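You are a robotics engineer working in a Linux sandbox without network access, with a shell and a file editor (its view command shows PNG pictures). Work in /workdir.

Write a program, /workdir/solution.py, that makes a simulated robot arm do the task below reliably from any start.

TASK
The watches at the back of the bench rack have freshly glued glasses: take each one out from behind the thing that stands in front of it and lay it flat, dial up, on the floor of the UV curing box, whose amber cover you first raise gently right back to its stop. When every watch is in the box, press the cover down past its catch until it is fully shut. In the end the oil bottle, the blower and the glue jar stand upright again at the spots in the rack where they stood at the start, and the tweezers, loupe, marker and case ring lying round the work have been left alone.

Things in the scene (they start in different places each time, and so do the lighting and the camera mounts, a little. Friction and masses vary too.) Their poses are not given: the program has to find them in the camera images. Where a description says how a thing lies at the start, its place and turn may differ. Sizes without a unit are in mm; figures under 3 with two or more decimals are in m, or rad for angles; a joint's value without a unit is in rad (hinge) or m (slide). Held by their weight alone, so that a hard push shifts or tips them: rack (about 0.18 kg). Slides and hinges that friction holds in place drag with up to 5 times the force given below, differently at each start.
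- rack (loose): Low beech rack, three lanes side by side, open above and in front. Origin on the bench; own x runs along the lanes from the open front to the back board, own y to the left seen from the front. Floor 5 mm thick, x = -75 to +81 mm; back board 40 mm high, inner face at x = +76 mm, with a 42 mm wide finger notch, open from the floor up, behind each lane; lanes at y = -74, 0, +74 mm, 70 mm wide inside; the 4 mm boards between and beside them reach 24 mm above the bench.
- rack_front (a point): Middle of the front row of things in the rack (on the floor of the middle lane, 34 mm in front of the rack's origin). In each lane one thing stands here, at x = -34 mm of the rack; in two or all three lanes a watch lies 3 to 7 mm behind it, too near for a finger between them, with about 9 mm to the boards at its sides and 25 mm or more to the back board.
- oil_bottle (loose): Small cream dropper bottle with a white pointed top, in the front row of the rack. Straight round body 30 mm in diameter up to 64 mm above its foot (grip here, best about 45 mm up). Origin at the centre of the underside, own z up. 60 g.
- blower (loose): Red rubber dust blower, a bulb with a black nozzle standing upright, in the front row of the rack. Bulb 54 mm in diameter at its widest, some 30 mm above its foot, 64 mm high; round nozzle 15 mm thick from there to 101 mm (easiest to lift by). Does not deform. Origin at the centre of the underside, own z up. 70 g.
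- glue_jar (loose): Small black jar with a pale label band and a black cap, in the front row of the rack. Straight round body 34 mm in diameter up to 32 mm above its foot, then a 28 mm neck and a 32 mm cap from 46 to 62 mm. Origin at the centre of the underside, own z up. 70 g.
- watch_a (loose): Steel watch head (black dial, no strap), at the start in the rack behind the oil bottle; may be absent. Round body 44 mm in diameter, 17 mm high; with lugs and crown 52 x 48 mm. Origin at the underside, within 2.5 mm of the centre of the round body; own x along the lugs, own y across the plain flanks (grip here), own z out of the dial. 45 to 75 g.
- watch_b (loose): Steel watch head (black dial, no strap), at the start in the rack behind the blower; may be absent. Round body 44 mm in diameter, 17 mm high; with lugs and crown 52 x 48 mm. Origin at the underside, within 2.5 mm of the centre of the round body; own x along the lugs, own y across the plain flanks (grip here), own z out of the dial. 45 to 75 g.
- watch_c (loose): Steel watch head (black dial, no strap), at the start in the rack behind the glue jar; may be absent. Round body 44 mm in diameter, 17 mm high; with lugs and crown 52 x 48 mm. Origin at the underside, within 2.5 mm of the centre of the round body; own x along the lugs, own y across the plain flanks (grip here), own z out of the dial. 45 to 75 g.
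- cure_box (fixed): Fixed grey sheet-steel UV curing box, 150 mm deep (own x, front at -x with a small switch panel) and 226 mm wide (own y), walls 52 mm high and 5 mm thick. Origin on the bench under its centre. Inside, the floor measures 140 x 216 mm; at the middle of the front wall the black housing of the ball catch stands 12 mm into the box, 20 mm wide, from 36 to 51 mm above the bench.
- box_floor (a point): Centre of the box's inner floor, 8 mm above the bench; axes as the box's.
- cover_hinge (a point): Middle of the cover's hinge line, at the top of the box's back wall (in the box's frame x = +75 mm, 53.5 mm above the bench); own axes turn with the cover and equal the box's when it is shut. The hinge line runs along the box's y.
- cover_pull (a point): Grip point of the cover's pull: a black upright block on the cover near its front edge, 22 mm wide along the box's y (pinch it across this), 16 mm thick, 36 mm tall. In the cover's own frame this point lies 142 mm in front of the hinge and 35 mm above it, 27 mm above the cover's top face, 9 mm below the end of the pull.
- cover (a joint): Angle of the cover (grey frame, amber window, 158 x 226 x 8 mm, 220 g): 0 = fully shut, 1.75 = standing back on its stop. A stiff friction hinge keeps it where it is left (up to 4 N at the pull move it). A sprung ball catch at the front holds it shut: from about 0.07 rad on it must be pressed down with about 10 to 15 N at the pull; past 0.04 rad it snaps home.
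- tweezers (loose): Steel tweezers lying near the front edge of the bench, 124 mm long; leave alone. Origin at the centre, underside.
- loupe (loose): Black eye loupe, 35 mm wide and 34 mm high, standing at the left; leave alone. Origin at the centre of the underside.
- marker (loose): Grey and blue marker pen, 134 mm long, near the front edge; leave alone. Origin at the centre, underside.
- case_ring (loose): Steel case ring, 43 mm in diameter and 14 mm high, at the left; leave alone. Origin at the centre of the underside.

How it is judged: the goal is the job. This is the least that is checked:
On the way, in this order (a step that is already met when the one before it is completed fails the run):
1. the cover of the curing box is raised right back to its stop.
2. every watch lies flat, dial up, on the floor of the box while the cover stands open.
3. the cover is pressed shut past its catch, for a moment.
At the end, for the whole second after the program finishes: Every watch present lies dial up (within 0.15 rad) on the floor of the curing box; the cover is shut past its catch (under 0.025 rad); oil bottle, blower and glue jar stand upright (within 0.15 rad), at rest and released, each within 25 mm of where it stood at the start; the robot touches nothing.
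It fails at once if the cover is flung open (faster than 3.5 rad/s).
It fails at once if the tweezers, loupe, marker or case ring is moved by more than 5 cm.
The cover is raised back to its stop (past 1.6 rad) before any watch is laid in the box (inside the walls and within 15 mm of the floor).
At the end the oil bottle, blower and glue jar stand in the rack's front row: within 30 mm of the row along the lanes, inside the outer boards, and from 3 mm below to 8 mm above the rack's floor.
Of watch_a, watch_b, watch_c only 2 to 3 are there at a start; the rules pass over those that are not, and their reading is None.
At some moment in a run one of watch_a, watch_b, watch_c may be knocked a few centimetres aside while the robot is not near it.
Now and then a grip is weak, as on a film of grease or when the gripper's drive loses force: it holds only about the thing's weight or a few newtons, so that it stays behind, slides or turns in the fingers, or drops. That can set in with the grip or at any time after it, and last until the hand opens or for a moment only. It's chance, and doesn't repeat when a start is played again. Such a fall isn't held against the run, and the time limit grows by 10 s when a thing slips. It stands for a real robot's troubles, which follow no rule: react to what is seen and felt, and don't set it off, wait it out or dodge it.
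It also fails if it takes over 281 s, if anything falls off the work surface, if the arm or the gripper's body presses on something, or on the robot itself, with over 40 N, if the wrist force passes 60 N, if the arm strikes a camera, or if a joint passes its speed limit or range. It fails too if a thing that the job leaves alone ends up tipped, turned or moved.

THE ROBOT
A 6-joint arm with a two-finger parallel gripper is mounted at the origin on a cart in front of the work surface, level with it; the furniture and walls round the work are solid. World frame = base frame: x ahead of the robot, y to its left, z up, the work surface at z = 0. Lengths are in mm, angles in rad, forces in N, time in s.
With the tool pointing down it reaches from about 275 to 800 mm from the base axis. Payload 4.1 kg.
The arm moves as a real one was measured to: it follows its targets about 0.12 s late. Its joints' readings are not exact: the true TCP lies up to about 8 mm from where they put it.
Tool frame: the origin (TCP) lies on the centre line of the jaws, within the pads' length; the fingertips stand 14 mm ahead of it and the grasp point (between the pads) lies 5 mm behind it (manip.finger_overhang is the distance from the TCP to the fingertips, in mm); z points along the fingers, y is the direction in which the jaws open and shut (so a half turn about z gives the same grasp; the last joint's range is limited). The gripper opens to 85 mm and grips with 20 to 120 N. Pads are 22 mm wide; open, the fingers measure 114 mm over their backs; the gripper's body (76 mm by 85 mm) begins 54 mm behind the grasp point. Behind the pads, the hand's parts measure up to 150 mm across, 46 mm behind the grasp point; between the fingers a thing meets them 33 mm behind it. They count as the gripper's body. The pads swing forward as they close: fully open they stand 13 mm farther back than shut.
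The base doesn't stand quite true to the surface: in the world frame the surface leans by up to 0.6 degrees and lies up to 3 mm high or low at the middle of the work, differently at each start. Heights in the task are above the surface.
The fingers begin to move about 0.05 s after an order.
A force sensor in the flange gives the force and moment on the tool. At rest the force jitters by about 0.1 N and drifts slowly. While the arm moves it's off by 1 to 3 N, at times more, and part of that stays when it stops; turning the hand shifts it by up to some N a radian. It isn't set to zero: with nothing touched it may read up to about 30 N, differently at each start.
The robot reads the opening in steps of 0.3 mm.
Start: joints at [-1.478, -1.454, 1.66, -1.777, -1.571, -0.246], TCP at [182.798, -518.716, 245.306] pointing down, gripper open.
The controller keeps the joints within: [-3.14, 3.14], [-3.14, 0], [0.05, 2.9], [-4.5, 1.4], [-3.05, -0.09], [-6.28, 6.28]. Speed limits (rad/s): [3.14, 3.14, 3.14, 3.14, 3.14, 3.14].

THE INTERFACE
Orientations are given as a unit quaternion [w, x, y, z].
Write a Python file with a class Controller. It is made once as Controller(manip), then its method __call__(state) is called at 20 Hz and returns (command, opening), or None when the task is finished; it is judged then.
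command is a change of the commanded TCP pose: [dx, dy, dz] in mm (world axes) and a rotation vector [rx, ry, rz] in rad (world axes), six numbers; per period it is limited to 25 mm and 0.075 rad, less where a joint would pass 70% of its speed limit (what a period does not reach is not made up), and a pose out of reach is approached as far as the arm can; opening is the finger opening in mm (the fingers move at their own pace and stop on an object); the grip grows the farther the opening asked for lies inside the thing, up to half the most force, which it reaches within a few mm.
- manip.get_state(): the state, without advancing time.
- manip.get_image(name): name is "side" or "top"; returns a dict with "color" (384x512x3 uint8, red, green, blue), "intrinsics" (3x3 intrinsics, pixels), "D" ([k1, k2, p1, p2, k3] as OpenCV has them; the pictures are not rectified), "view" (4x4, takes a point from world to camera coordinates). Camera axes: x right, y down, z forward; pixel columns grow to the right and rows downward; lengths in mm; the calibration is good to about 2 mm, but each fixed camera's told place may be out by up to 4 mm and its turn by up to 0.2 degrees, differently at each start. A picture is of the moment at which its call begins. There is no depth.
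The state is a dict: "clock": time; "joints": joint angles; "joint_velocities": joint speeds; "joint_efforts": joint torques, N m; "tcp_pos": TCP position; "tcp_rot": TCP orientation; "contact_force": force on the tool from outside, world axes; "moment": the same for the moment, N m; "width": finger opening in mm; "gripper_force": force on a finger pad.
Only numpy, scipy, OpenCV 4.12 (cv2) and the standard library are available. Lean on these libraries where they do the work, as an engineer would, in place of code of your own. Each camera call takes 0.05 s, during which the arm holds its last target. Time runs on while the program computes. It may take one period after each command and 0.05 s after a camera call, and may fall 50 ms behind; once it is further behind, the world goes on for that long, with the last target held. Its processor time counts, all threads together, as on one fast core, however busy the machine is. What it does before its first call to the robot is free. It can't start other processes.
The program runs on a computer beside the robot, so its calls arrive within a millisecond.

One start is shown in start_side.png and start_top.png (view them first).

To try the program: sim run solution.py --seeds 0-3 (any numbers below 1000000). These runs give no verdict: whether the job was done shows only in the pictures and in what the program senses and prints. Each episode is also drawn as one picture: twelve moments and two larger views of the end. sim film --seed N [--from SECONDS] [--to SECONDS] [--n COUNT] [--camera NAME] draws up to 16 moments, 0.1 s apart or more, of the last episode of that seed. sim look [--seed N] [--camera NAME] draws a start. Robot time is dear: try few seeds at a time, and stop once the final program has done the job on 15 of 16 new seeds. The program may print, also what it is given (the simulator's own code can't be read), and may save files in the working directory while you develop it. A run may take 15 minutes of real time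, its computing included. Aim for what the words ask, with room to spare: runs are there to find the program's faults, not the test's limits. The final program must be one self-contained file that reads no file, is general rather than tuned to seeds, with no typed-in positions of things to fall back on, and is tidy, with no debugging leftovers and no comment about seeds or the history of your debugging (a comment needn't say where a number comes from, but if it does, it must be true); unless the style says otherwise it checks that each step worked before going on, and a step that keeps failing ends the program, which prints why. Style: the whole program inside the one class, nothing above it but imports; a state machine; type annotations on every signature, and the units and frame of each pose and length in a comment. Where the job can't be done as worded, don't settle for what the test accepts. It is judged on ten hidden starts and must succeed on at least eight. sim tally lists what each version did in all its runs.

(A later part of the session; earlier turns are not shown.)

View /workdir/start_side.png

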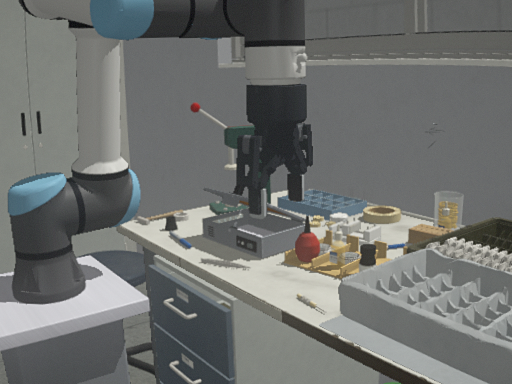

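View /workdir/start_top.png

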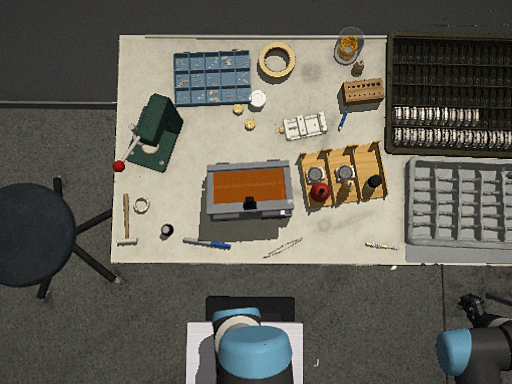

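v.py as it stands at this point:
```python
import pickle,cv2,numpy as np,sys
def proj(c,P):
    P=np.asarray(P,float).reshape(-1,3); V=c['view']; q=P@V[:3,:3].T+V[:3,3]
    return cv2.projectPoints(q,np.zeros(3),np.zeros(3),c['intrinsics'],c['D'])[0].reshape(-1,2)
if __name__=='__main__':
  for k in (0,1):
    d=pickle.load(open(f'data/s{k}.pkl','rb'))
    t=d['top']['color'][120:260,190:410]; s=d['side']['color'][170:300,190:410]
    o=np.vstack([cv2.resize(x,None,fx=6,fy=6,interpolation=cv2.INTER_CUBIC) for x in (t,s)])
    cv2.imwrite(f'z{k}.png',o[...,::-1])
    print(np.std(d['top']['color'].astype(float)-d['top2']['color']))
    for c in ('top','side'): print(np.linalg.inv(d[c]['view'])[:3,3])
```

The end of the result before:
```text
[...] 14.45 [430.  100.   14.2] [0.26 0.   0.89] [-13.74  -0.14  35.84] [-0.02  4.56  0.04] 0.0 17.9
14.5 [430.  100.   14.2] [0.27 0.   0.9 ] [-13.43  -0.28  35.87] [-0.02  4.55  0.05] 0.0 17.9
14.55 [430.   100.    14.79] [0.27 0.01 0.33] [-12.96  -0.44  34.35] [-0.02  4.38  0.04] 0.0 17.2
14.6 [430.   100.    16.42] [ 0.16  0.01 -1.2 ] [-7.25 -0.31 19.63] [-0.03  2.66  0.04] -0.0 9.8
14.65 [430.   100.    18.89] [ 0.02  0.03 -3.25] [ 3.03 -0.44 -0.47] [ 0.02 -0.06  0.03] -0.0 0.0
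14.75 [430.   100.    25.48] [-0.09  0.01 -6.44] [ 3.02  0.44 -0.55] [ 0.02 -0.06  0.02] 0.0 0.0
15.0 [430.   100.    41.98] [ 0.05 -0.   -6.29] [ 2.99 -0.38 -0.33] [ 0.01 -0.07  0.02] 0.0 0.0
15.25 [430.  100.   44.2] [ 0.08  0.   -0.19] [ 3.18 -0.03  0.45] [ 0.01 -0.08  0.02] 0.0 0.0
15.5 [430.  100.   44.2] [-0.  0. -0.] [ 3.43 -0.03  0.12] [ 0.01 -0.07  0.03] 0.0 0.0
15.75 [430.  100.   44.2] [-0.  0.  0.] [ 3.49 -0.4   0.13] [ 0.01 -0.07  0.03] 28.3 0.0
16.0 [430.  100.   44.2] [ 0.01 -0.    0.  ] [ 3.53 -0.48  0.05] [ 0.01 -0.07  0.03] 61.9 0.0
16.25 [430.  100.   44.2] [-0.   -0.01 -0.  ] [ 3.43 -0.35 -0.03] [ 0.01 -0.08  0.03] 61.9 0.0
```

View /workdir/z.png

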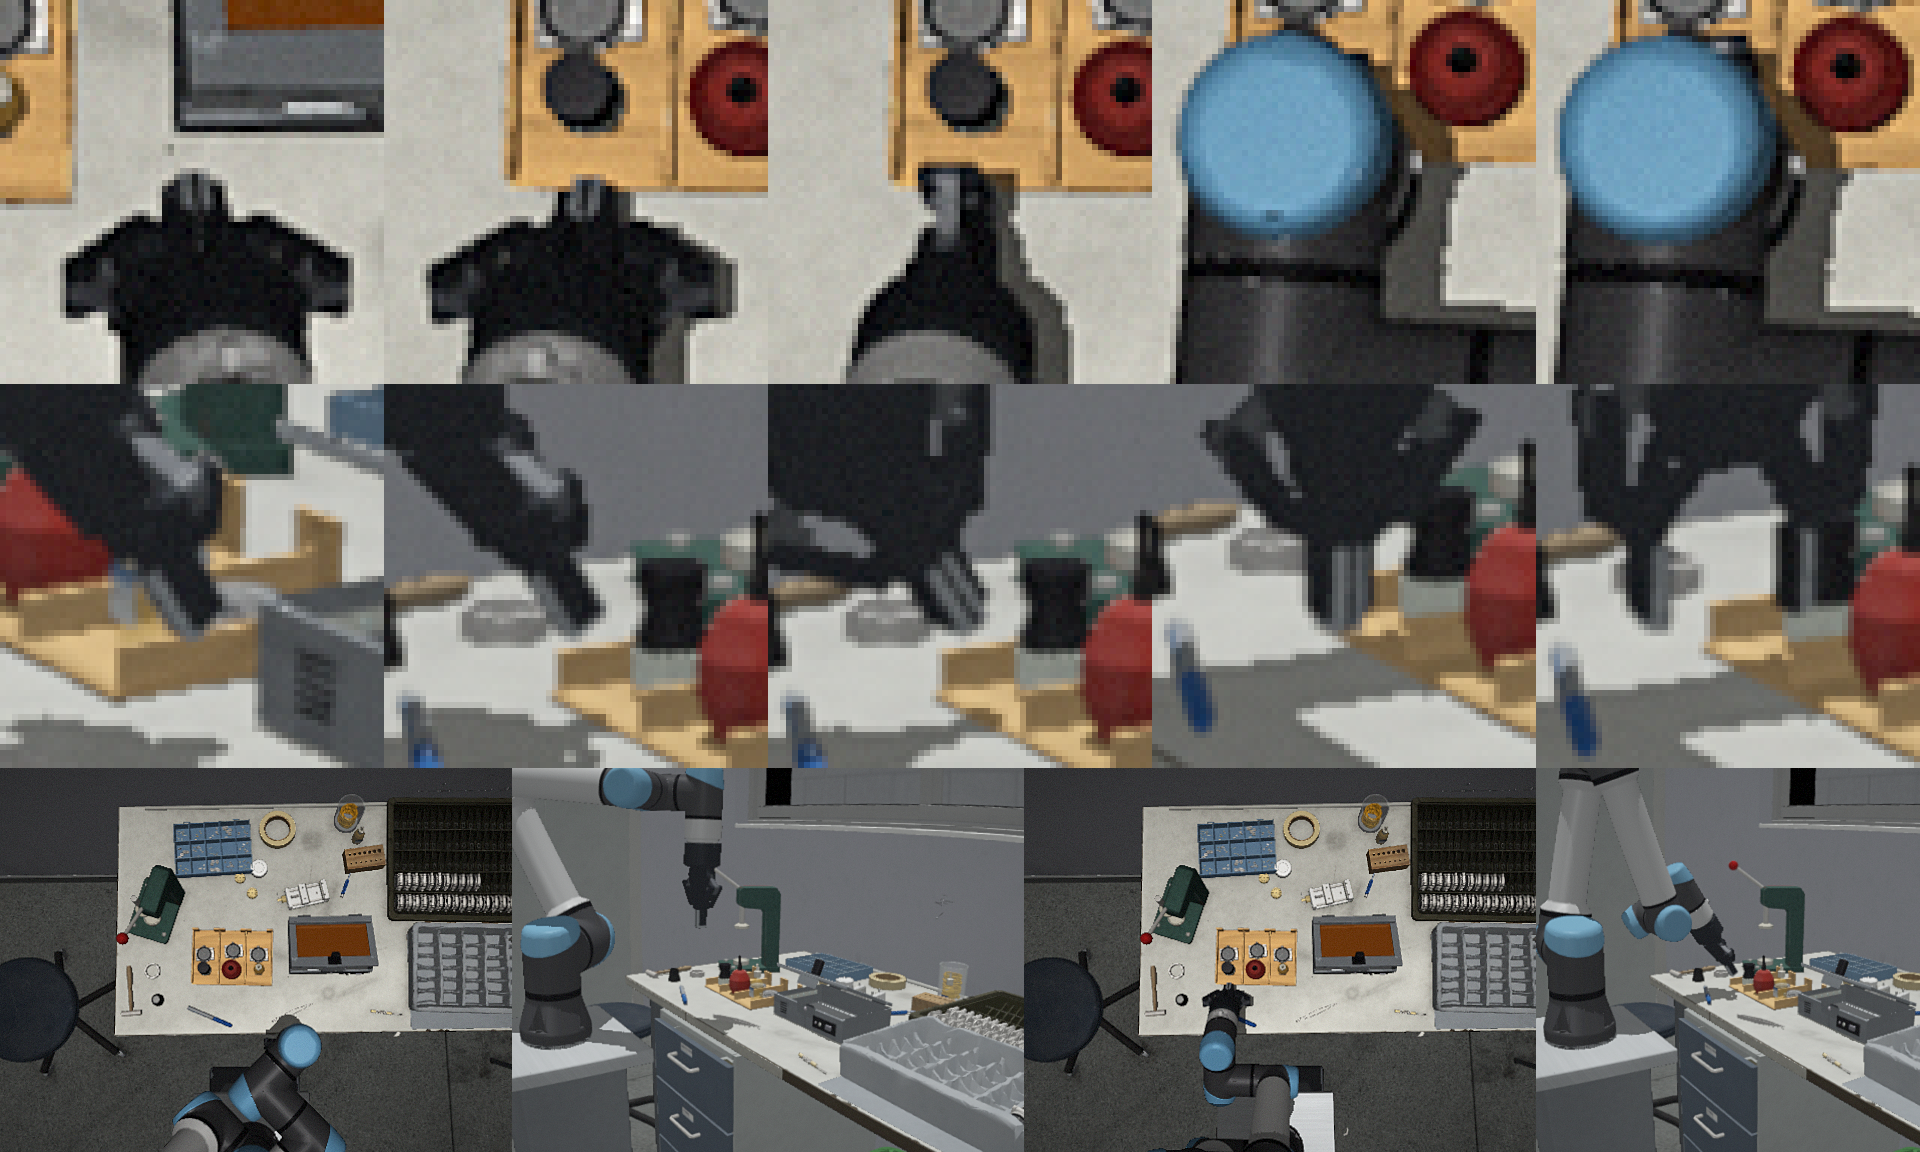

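```bash
cd /workdir; cat > p0.py <<'E'
import pickle,cv2,numpy as np
from v import proj
from scipy.optimize import least_squares
from scipy.ndimage import map_coordinates as mc
np.set_printoptions(precision=2,suppress=True,linewidth=200)
DS=[pickle.load(open(f'data/s{k}.pkl','rb')) for k in range(16)]
def back(c,uv,z):
    n=cv2.undistortPoints(np.asarray(uv,float).reshape(-1,1,2),c['intrinsics'],c['D']).reshape(-1,2)
    T=np.linalg.inv(c['view']); d=np.c_[n,np.ones(len(n))]@T[:3,:3].T
    return T[:3,3]+d*((z-T[2,3])/d[:,2])[:,None]
def box(p,P):
    c,s=np.cos(p[2]),np.sin(p[2]); return np.asarray(P,float)@np.array([[c,s,0],[-s,c,0],[0,0,1]])+[p[0],p[1],0]
def cov(p,P):
    c,s=np.cos(p[3]),np.sin(p[3]); return box(p,np.asarray(P,float)@np.array([[c,0,-s],[0,1,0],[s,0,c]])+[75,0,53.5])
def quad(c):
    im=c['color'].astype(np.float32);r,g,b=im.transpose(2,0,1)
    m=((r-b>40)&(g<0.66*r)&(g-b>0.12*r)).astype(np.uint8)
    m=cv2.morphologyEx(m,cv2.MORPH_OPEN,np.ones((5,5)))
    n,l,st,ce=cv2.connectedComponentsWithStats(m);i=1+np.argmax(st[1:,4])
    cn=cv2.findContours((l==i).astype(np.uint8),0,1)[0][0]
    h=cv2.convexHull(cn); q=cv2.approxPolyN(h,4).reshape(4,2).astype(float)
    return q,sorted(st[1:,4])[::-1][:3]
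if __name__=='__main__':
  Q=[]
  for d in DS:
    q,a=quad(d['top']);o=np.argsort(q[:,1]);q=np.r_[q[o[:2]][np.argsort(q[o[:2],0])],q[o[2:]][np.argsort(-q[o[2:],0])]];Q.append(q);print(a,q.ravel())
  t=[]
  for k in (0,4,10,13):
    d=DS[k]
    for c,cen in (('top',None),('side',None)):
        P=back(d['top'],Q[k].mean(0),90);u=proj(d[c],P)[0].astype(int)
        t.append(cv2.resize(d[c]['color'][u[1]-45:u[1]+60,u[0]-70:u[0]+60],None,fx=7,fy=7,interpolation=cv2.INTER_NEAREST))
  cv2.imwrite('z.png',np.vstack([np.hstack(t[2:4]),np.hstack(t[6:8])])[...,::-1])
E
python3 p0.py
```

View /workdir/z.png

```text
[np.int32(1980)] [308. 171. 378. 178. 381. 207. 307. 199.]
[np.int32(2455)] [303. 179. 374. 176. 379. 211. 306. 212.]
[np.int32(1973)] [285. 147. 354. 150. 357. 179. 285. 176.]
[np.int32(2212)] [295. 157. 365. 155. 370. 187. 297. 188.]
[np.int32(1886)] [291. 167. 361. 165. 368. 192. 293. 194.]
[np.int32(1842)] [169. 175. 237. 178. 237. 204. 163. 202.]
[np.int32(1963)] [207. 148. 276. 145. 278. 173. 207. 177.]
[np.int32(2260)] [311. 165. 381. 167. 386. 199. 312. 197.]
[np.int32(1523)] [173. 156. 242. 158. 242. 180. 167. 179.]
[np.int32(1971)] [188. 142. 256. 148. 252. 177. 181. 170.]
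[np.int32(2278)] [187. 158. 256. 158. 256. 191. 184. 189.]
[np.int32(1748)] [299. 180. 367. 180. 372. 205. 299. 205.]
[np.int32(2064)] [318. 182. 387. 183. 391. 213. 318. 211.]
[np.int32(1823)] [298. 150. 369. 145. 376. 171. 303. 177.]
[np.int32(1795)] [189. 161. 258. 165. 258. 191. 183. 187.]
[np.int32(1970)] [192. 153. 263. 149. 263. 177. 192. 182.]
```

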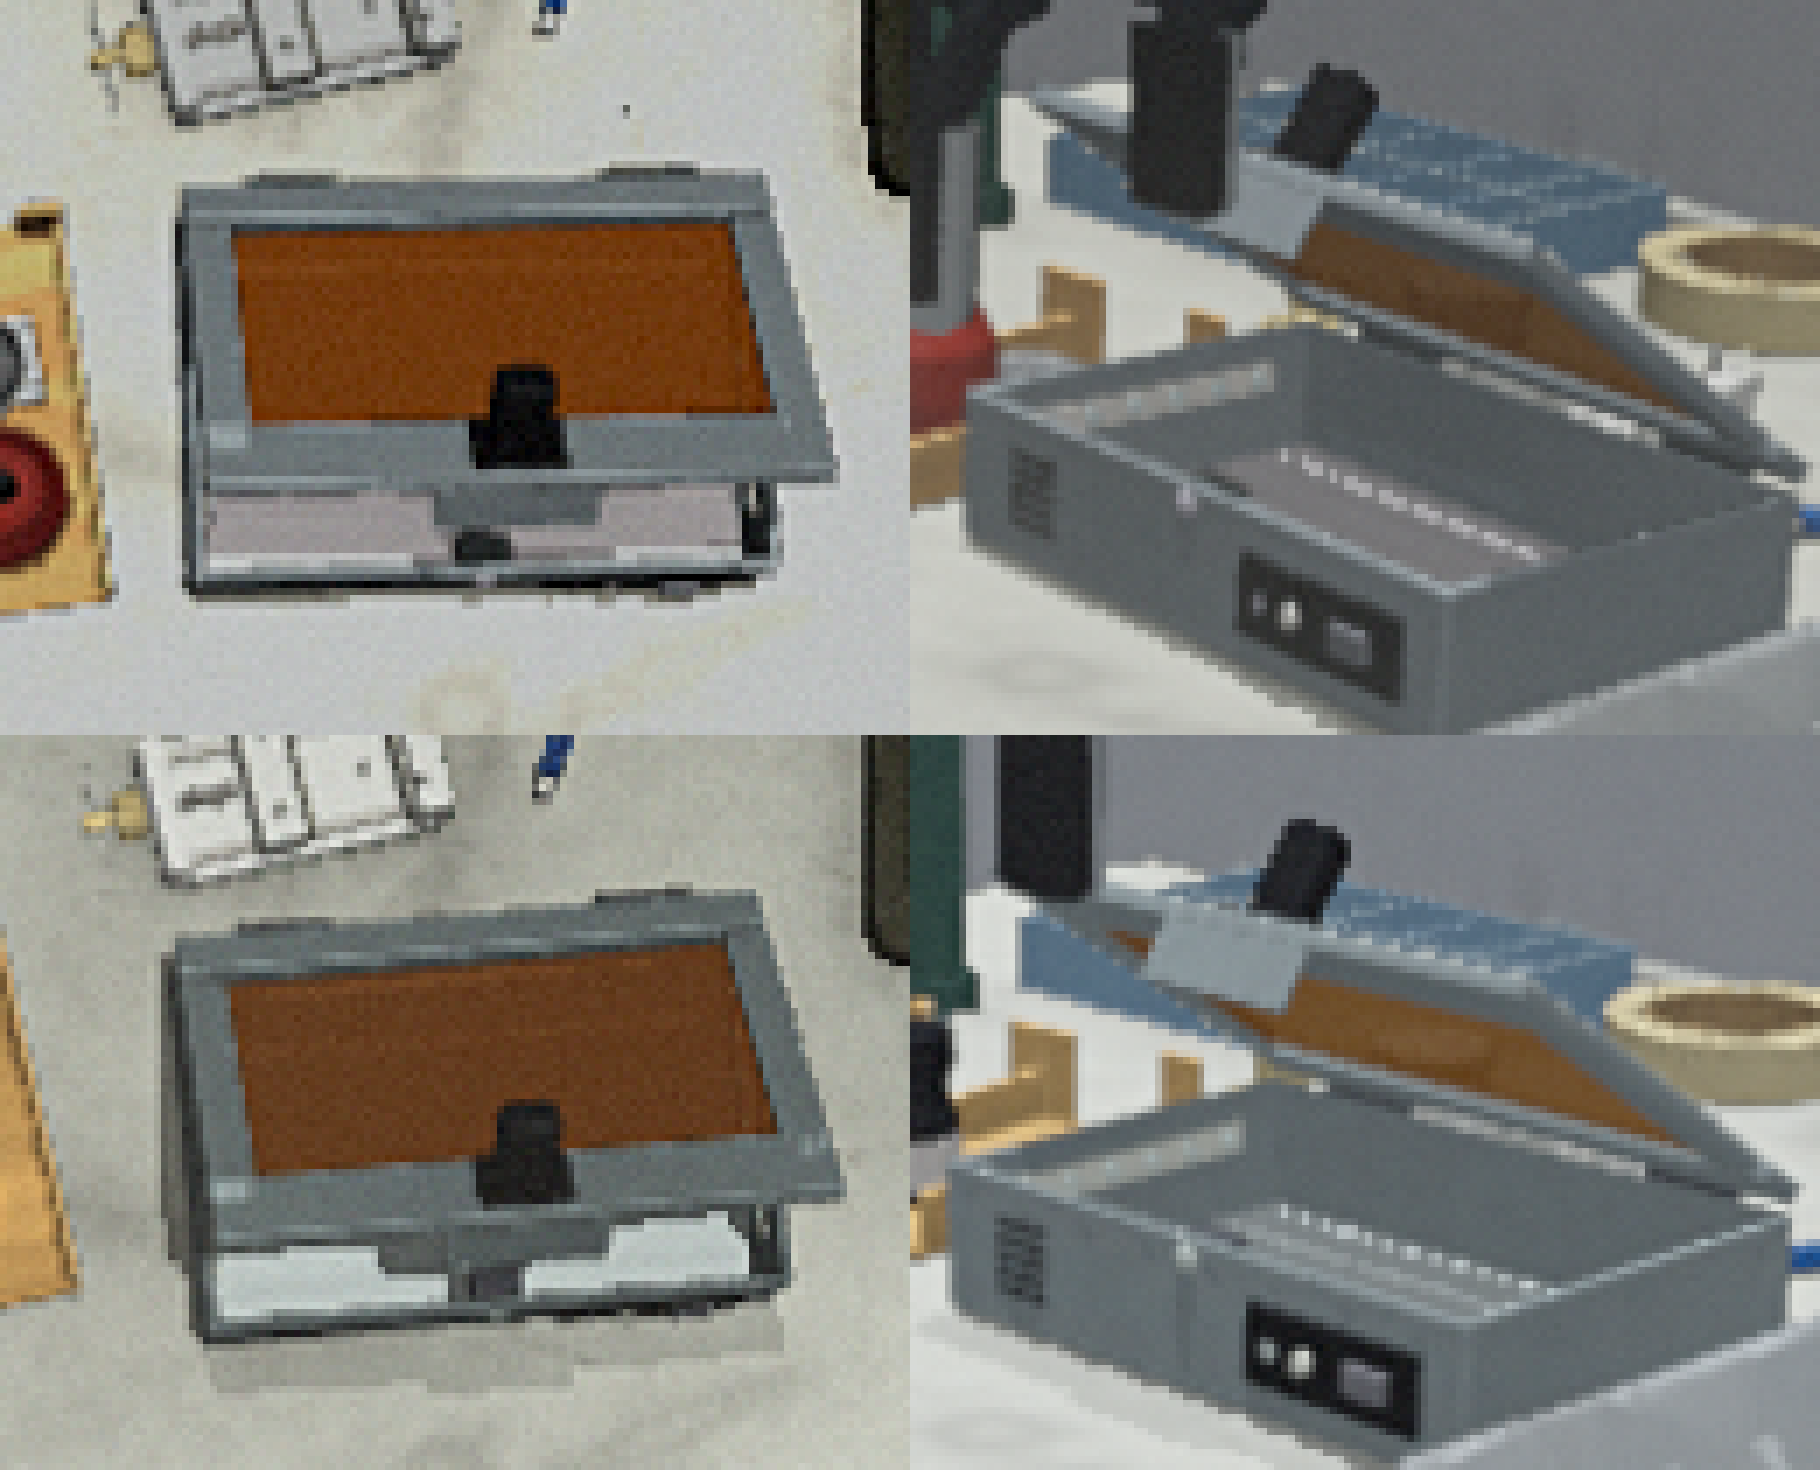

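```bash
cd /workdir; cat > p1.py <<'E'
from p0 import *
import time
G=np.array([-131,-24,92,-158,0., -100,-42,12,42, 6.])
def loop(P): P=np.array(P,float); return np.stack([P,np.roll(P,-1,0)],1)
def model(p,G):
    x0,x1,w,xf,xb,pa,pb,pc,pd,wz=G
    win=cov(p,loop([[x1,w,wz],[x1,-w,wz],[x0,-w,wz],[x0,w,wz]]))
    top=np.concatenate([win,cov(p,loop([[xb,113,8],[xb,-113,8],[xf,-113,8],[xf,113,8]])),box(p,[[[-75,113,0],[-75,-113,0]]])])
    side=np.concatenate([box(p,[[[-75,113,0],[-75,-113,0]],[[-75,-113,0],[75,-113,0]],[[-75,113,0],[-75,113,52]],[[75,-113,0],[75,-113,52]],[[-75,113,52],[0,113,52]]]),
      box(p,loop([[-76,pa,pc],[-76,pb,pc],[-76,pb,pd],[-76,pa,pd]])),
      cov(p,[[[xf,113,8],[xf,-113,8]],[[xf,-113,8],[xb,-113,8]],[[-150,11,20],[-150,11,44]],[[-134,-11,20],[-134,-11,44]],[[-150,11,44],[-134,-11,44]]])])
    return top,side
def pts(c,seg,sh,n):
    uv=proj(c,seg.reshape(-1,3)).reshape(-1,2,2)+sh
    d=uv[:,1]-uv[:,0]; L=np.linalg.norm(d,axis=1)
    if n is None: n=np.maximum((L/2).astype(int),3)
    i=np.repeat(np.arange(len(n)),n); t=np.concatenate([np.linspace(.1,.9,k) for k in n])
    return uv[i,0]+d[i]*t[:,None],(d/L[:,None])[i][:,::-1]*[1,-1],n
def grad(im):
    f=cv2.GaussianBlur(np.sqrt(im.astype(np.float32))*16,(0,0),.7)
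    return cv2.Sobel(f,-1,1,0,ksize=1)/2,cv2.Sobel(f,-1,0,1,ksize=1)/2
def resp(g,P,N):
    P=P.astype(np.float32)
    a,b=[cv2.remap(x,P[...,0],P[...,1],cv2.INTER_CUBIC) for x in g]
    return np.linalg.norm(a*N[:,None,:1]+b*N[:,None,1:],axis=2)
def snap(g,P,N,w):
    s=np.arange(-w,w+.01,.125); r=resp(g,P[:,None]+N[:,None]*s[:,None],N)
    k=r.argmax(1); ok=(k>0)&(k<len(s)-1)
    return P+N*s[k][:,None],np.minimum(r.max(1)/20,1)*ok
def fit(d,G):
    q,_=quad(d['top']);o=np.argsort(q[:,1]);q=np.r_[q[o[:2]][np.argsort(q[o[:2],0])],q[o[2:]][np.argsort(-q[o[2:],0])]]
    c=back(d['top'],q.mean(0),90)[0]
    f=lambda p:(proj(d['top'],model(p,G)[0][:4,0])-q).ravel()
    p=least_squares(f,[c[0],c[1],0,.6]).x; p0=p.copy()
    gs=[grad(d[c]['color']) for c in('top','side')]
    best=(-1,)
    sh=np.mgrid[-6:6.1,-6:6.1].reshape(2,-1).T; n=None
    for th in p[3]+np.arange(-.2,.2,.02):
        pp=np.r_[least_squares(lambda a:f(np.r_[a,th]),p[:3]).x,th]
        P,N,n=pts(d['side'],model(pp,G)[1],0,n)
        sc=np.minimum(resp(gs[1],P[:,None]+sh,N),25).mean(0)
        if sc.max()>best[0]: best=(sc.max(),np.r_[pp,sh[sc.argmax()]])
    p=best[1]
    for w in(2.5,2,1.5,1.5):
        ob=[]
        for c,seg,g,s in zip(('top','side'),model(p,G),gs,(0,p[4:])):
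            P,N,n=pts(d[c],seg,s,None); ob.append((*snap(g,P,N,w),N,n))
        p=least_squares(lambda p:res(d,p,G,ob),p,loss='soft_l1',f_scale=.4).x
    return p,ob,p0
def res(d,p,G,ob):
    return np.concatenate([((pts(d[c],seg,s,n)[0]-T)*N).sum(1)*W for c,seg,s,(T,W,N,n) in zip(('top','side'),model(p,G),(0,p[4:]),ob)])
if __name__=='__main__':
  for it in range(3):
    t=time.time();F=[fit(d,G) for d in DS];print(time.time()-t)
    r=least_squares(lambda z:np.concatenate([res(d,z[10+6*i:16+6*i],z[:10],F[i][1]) for i,d in enumerate(DS)]),np.concatenate([G]+[f[0] for f in F]),loss='soft_l1',f_scale=.4,x_scale='jac',max_nfev=8)
    G=r.x[:10];print(G,r.cost)
  for f in F: print(f[0],f[2][3].round(2))
  t=[]
  for k in (0,1,4,5,8,10):
    d=DS[k];p=F[k][0]
    for c,seg,s in zip(('top','side'),model(p,G),(0,p[4:])):
        u=proj(d[c],[p[0],p[1],60])[0].astype(int)-[60,50]
        im=cv2.resize(d[c]['color'][u[1]:u[1]+100,u[0]:u[0]+120],None,fx=4,fy=4,interpolation=cv2.INTER_CUBIC)
        for a,b in ((proj(d[c],seg.reshape(-1,3))+s-u+.5)*4-.5).reshape(-1,2,2): cv2.line(im,a.round().astype(int),b.round().astype(int),(0,255,0),1)
        t.append(im)
  cv2.imwrite('z.png',np.vstack([np.hstack(t[i:i+4]) for i in(0,4,8)])[...,::-1])
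E
python3 p1.py
```

View /workdir/z.png

```text
2.835217237472534
[-129.11  -27.14   94.34 -158.04    0.8  -100.34  -41.93   13.13   39.21    8.16] 526.149788927195
2.857074499130249
[-129.26  -29.28   94.83 -158.42    0.99 -100.08  -42.52   13.04   38.5    10.05] 502.00788401287326
2.8397934436798096
[-129.75  -30.39   94.78 -159.13    0.95 -100.11  -43.42   12.95   38.45   11.03] 510.1739218821826
[ 517.88 -239.11   -0.11    0.55   -1.74    0.77] 0.57
[ 475.9  -252.39    0.01    0.39    0.05    2.41] 0.36
[ 568.91 -196.41   -0.08    0.49   -1.7    -0.21] 0.49
[ 548.87 -226.33   -0.01    0.39   -0.91    1.7 ] 0.4
[ 545.1  -226.75    0.01    0.41   -0.68   -0.29] 0.62
[505.45 115.02  -0.07   0.61  -0.46  -1.7 ] 0.63
[578.87   5.98   0.06   0.42  -0.77  -2.56] 0.5
[ 516.18 -288.12   -0.06    0.42   -1.52    0.9 ] 0.43
[558.18  96.12  -0.06   0.73   2.31   1.25] 0.74
[592.97  90.77  -0.09   0.47  -3.34   1.09] 0.48
[572.45  70.24  -0.     0.31   1.    -1.13] 0.35
[ 480.87 -252.78   -0.04    0.65   -0.88   -1.24] 0.7
[ 495.15 -291.57    0.      0.48    0.09    0.02] 0.5
[ 558.4  -230.98    0.05    0.6    -1.1     0.35] 0.62
[552.06  68.66  -0.09   0.58   0.53   1.33] 0.62
[574.51  56.13   0.05   0.42   0.34   1.98] 0.51
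```

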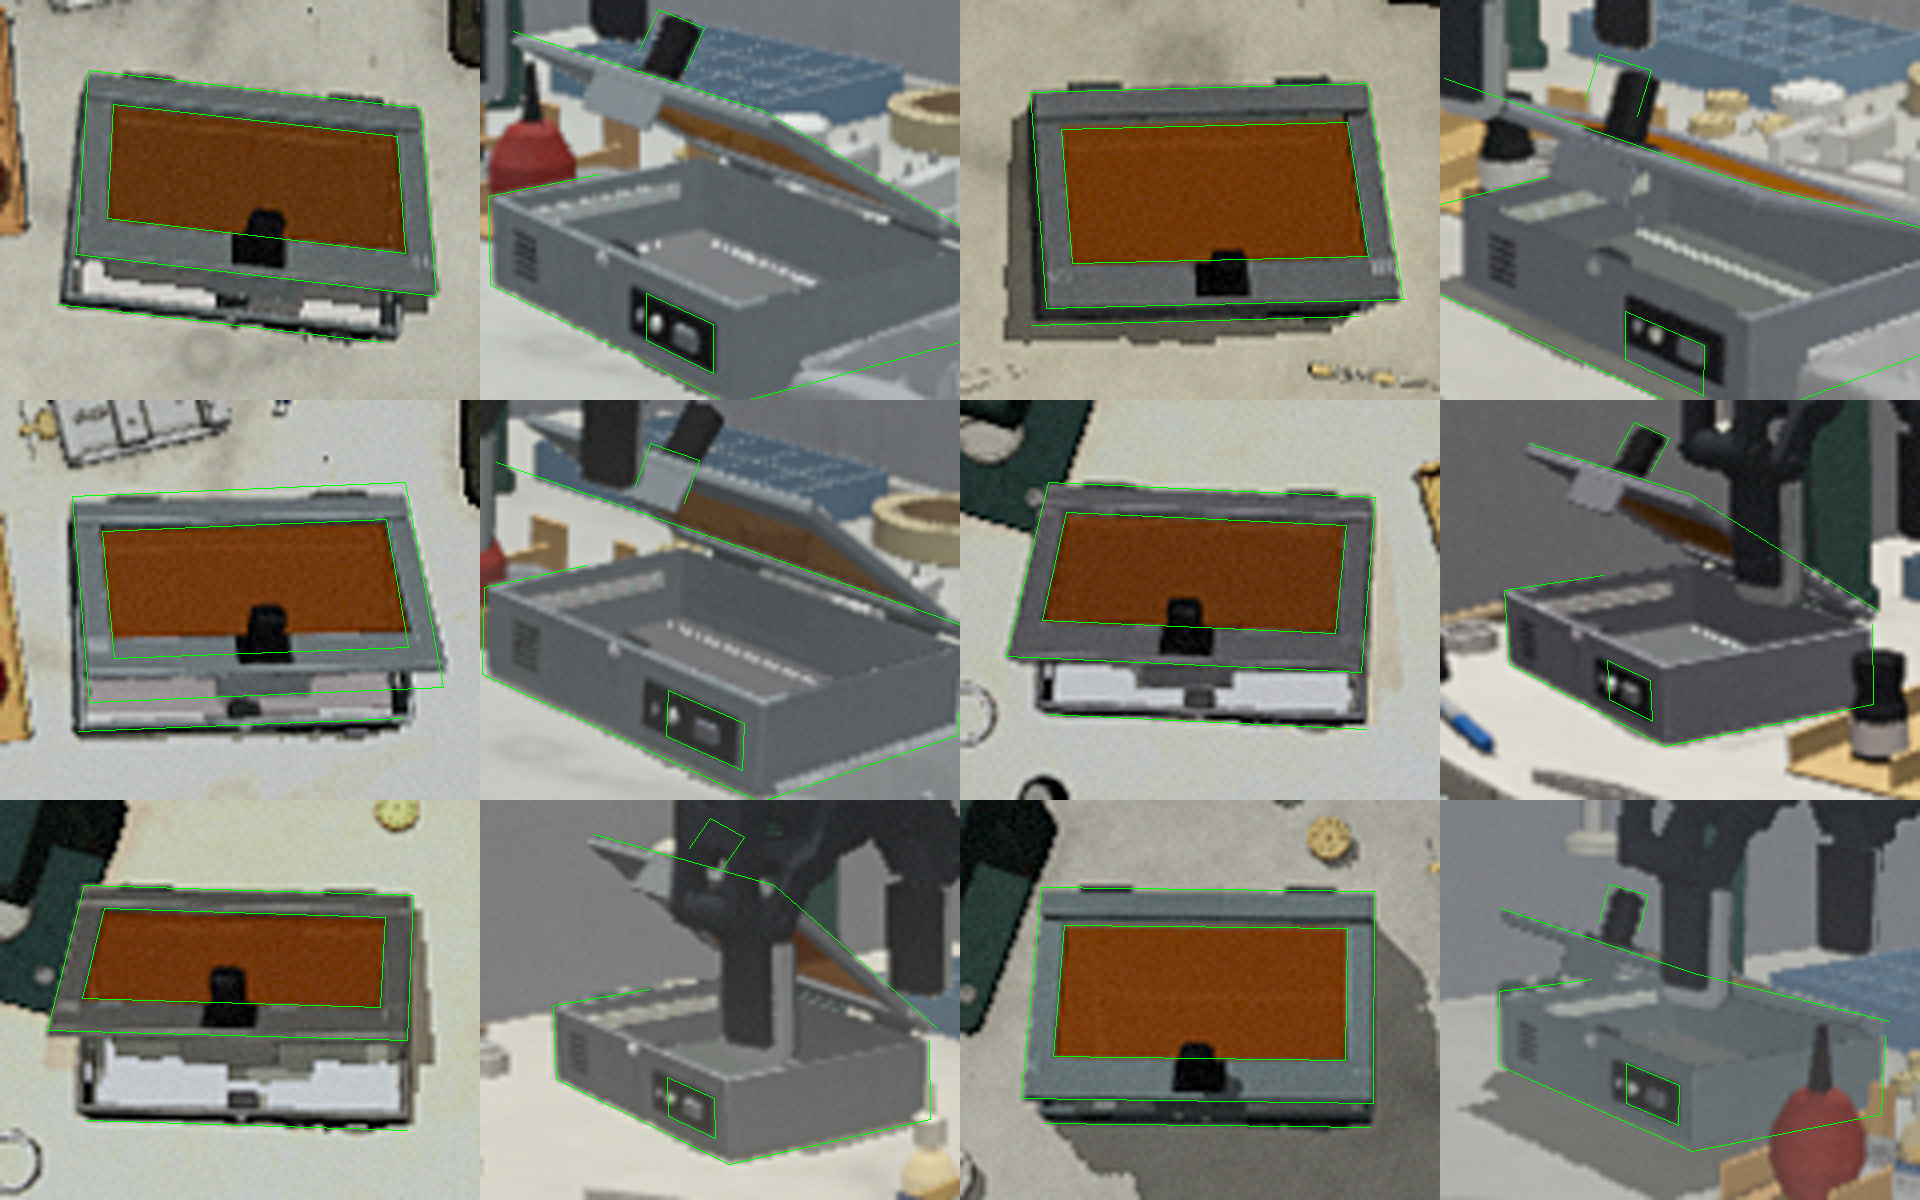

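```bash
cd /workdir; cat > p1.py <<'E'
from p0 import *
import time
G=np.array([-129,-26,94.5,-158,0., -100,-30,13,39, 7.])
def loop(P): P=np.array(P,float); return np.stack([P,np.roll(P,-1,0)],1)
DARK=[-1/3]*3; AMB=[.7,0,-.7]
def model(p,G):
    # clockwise in the picture
    x0,x1,w,xf,xb,pa,pb,pc,pd,wz=G; wz=7
    win=cov(p,loop([[x1,w,wz],[x1,-w,wz],[x0,-w,wz],[x0,w,wz]]))
    top=np.concatenate([win,cov(p,[[[xb,113,8],[xb,-113,8]]])])
    side=np.concatenate([box(p,[[[-75,-113,0],[-75,113,0]],[[75,-113,0],[-75,-113,0]],[[-75,113,0],[-75,113,52]],[[75,-113,52],[75,-113,0]],[[-75,113,52],[0,113,52]]]),
      box(p,loop([[-76,pa,pc],[-76,pb,pc],[-76,pb,pd],[-76,pa,pd]])),
      cov(p,[[[-149,10,18],[-149,10,44]],[[-135,-10,44],[-135,-10,18]],[[-149,10,44],[-135,-10,44]]])])
    return top,side
COL=(np.array([AMB]*4+[DARK]),np.array([DARK]*12))
NS=(np.array([24,12,24,12,16]),np.array([14,10,6,6,6, 8,5,8,5, 10,10,10]))
def pts(c,seg,sh,n):
    uv=proj(c,seg.reshape(-1,3)).reshape(-1,2,2)+sh
    d=uv[:,1]-uv[:,0]; L=np.linalg.norm(d,axis=1)
    i=np.repeat(np.arange(len(n)),n); t=np.concatenate([np.linspace(.12,.88,k) for k in n])
    return uv[i,0]+d[i]*t[:,None],(d/L[:,None])[i][:,::-1]*[-1,1],i
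def grad(im):
    f=cv2.GaussianBlur(im.astype(np.float32),(0,0),.6)
    return cv2.Sobel(f,-1,1,0,ksize=1)/2,cv2.Sobel(f,-1,0,1,ksize=1)/2
def resp(g,P,N,C):
    P=P.astype(np.float32)
    a,b=[cv2.remap(x,P[...,0],P[...,1],cv2.INTER_CUBIC) for x in g]
    return ((a*N[:,None,:1]+b*N[:,None,1:])*C[:,None]).sum(2)
def snap(g,P,N,C,w):
    s=np.arange(-w,w+.01,.125); r=resp(g,P[:,None]+N[:,None]*s[:,None],N,C)
    k=r.argmax(1); ok=(k>0)&(k<len(s)-1)
    return P+N*s[k][:,None],np.clip(r.max(1)/20,0,1)*ok
def fit(d,G):
    q,_=quad(d['top']);o=np.argsort(q[:,1]);q=np.r_[q[o[:2]][np.argsort(q[o[:2],0])],q[o[2:]][np.argsort(-q[o[2:],0])]]
    c=back(d['top'],q.mean(0),90)[0]
    f=lambda p:(proj(d['top'],model(p,G)[0][:4,0])-q).ravel()
    p=least_squares(f,[c[0],c[1],0,.6]).x; p0=p.copy()
    gs=[grad(d[c]['color']) for c in('top','side')]
    best=(-1e9,)
    sh=np.mgrid[-6:6.1,-6:6.1].reshape(2,-1).T
    for th in p[3]+np.arange(-.25,.25,.015):
        r=least_squares(lambda a:f(np.r_[a,th]),p[:3]);pp=np.r_[r.x,th]
        P,N,i=pts(d['side'],model(pp,G)[1],0,NS[1])
        sc=np.clip(resp(gs[1],P[:,None]+sh,N,COL[1][i]),-25,25).mean(0)-.1*r.cost
        if sc.max()>best[0]: best=(sc.max(),np.r_[pp,sh[sc.argmax()]])
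    p=best[1]
    for w in(2.5,2,1.5,1.5):
        ob=[]
        for c,seg,g,s,n,C in zip(('top','side'),model(p,G),gs,(0,p[4:]),NS,COL):
            P,N,i=pts(d[c],seg,s,n); ob.append((*snap(g,P,N,C[i],w),N,n))
        p=least_squares(lambda p:res(d,p,G,ob),p,loss='soft_l1',f_scale=.4).x
    return p,ob,p0,best[0]
def res(d,p,G,ob):
    return np.concatenate([((pts(d[c],seg,s,n)[0]-T)*N).sum(1)*W for c,seg,s,(T,W,N,n) in zip(('top','side'),model(p,G),(0,p[4:]),ob)])
if __name__=='__main__':
  for it in range(3):
    t=time.time();F=[fit(d,G) for d in DS];print(time.time()-t)
    r=least_squares(lambda z:np.concatenate([res(d,z[10+6*i:16+6*i],z[:10],F[i][1]) for i,d in enumerate(DS)]),np.concatenate([G]+[f[0] for f in F]),loss='soft_l1',f_scale=.4,x_scale='jac',max_nfev=8)
    G=r.x[:10];print(G,r.cost)
  for f in F: print(f[0],f[2][3].round(2),f[3].round(1))
  t=[]
  for k in (0,1,4,7,8,10):
    d=DS[k];p=F[k][0]
    for c,seg,s in zip(('top','side'),model(p,G),(0,p[4:])):
        u=proj(d[c],[p[0],p[1],60])[0].astype(int)-[60,50]
        im=cv2.resize(d[c]['color'][u[1]:u[1]+100,u[0]:u[0]+120],None,fx=4,fy=4,interpolation=cv2.INTER_CUBIC)
        for a,b in ((proj(d[c],seg.reshape(-1,3))+s-u+.5)*4-.5).reshape(-1,2,2): cv2.line(im,a.round().astype(int),b.round().astype(int),(0,255,0),1)
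        t.append(im)
  cv2.imwrite('z.png',np.vstack([np.hstack(t[i:i+4]) for i in(0,4,8)])[...,::-1])
E
python3 p1.py
```

View /workdir/z.png

```text
5.603839159011841
[-127.95  -28.56   94.65 -158.     -0.35  -98.21  -25.75   12.79   38.67    7.  ] 130.99405307160887
4.874048471450806
[ -142.24   -43.14    94.1  24882.58   -14.08   -97.51   -25.12    12.32    38.31 32779.15] 132.14159304073155
3.9851503372192383
[  -144.84    -45.74     93.99  43149.91    -16.55    -97.21    -24.89     12.22     38.22 229591.3 ] 129.27023838613096
[ 529.76 -239.49   -0.11    0.56   -5.28    2.39] 0.57 19.3
[ 492.4  -252.45    0.01    0.32   -0.39    2.44] 0.35 18.7
[ 580.54 -198.28   -0.08    0.5    -5.89    0.82] 0.48 20.8
[ 562.1  -225.91   -0.      0.39   -4.62    3.1 ] 0.4 19.2
[ 550.01 -223.01   -0.      0.62   -1.02    0.68] 0.62 16.4
[516.68 113.97  -0.06   0.62  -4.56  -0.69] 0.63 19.2
[590.82   6.51   0.06   0.46  -3.89  -1.38] 0.5 10.9
[ 529.39 -287.95   -0.05    0.42   -6.52    1.89] 0.42 13.0
[566.75  95.13  -0.05   0.75  -0.87   1.51] 0.74 14.8
[605.02  89.46  -0.09   0.47  -7.44   1.62] 0.47 14.3
[585.84  69.77   0.     0.3   -3.16  -0.33] 0.34 14.1
[ 492.17 -252.02   -0.04    0.66   -4.68   -0.03] 0.7 15.2
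[ 508.17 -290.09    0.      0.48   -5.27    1.36] 0.5 17.1
[ 569.19 -229.05    0.06    0.6    -3.7     1.85] 0.62 20.7
[561.2   66.68  -0.09   0.63  -2.57   1.75] 0.62 13.8
[586.26  55.96   0.06   0.45  -3.38   2.86] 0.5 14.6
```

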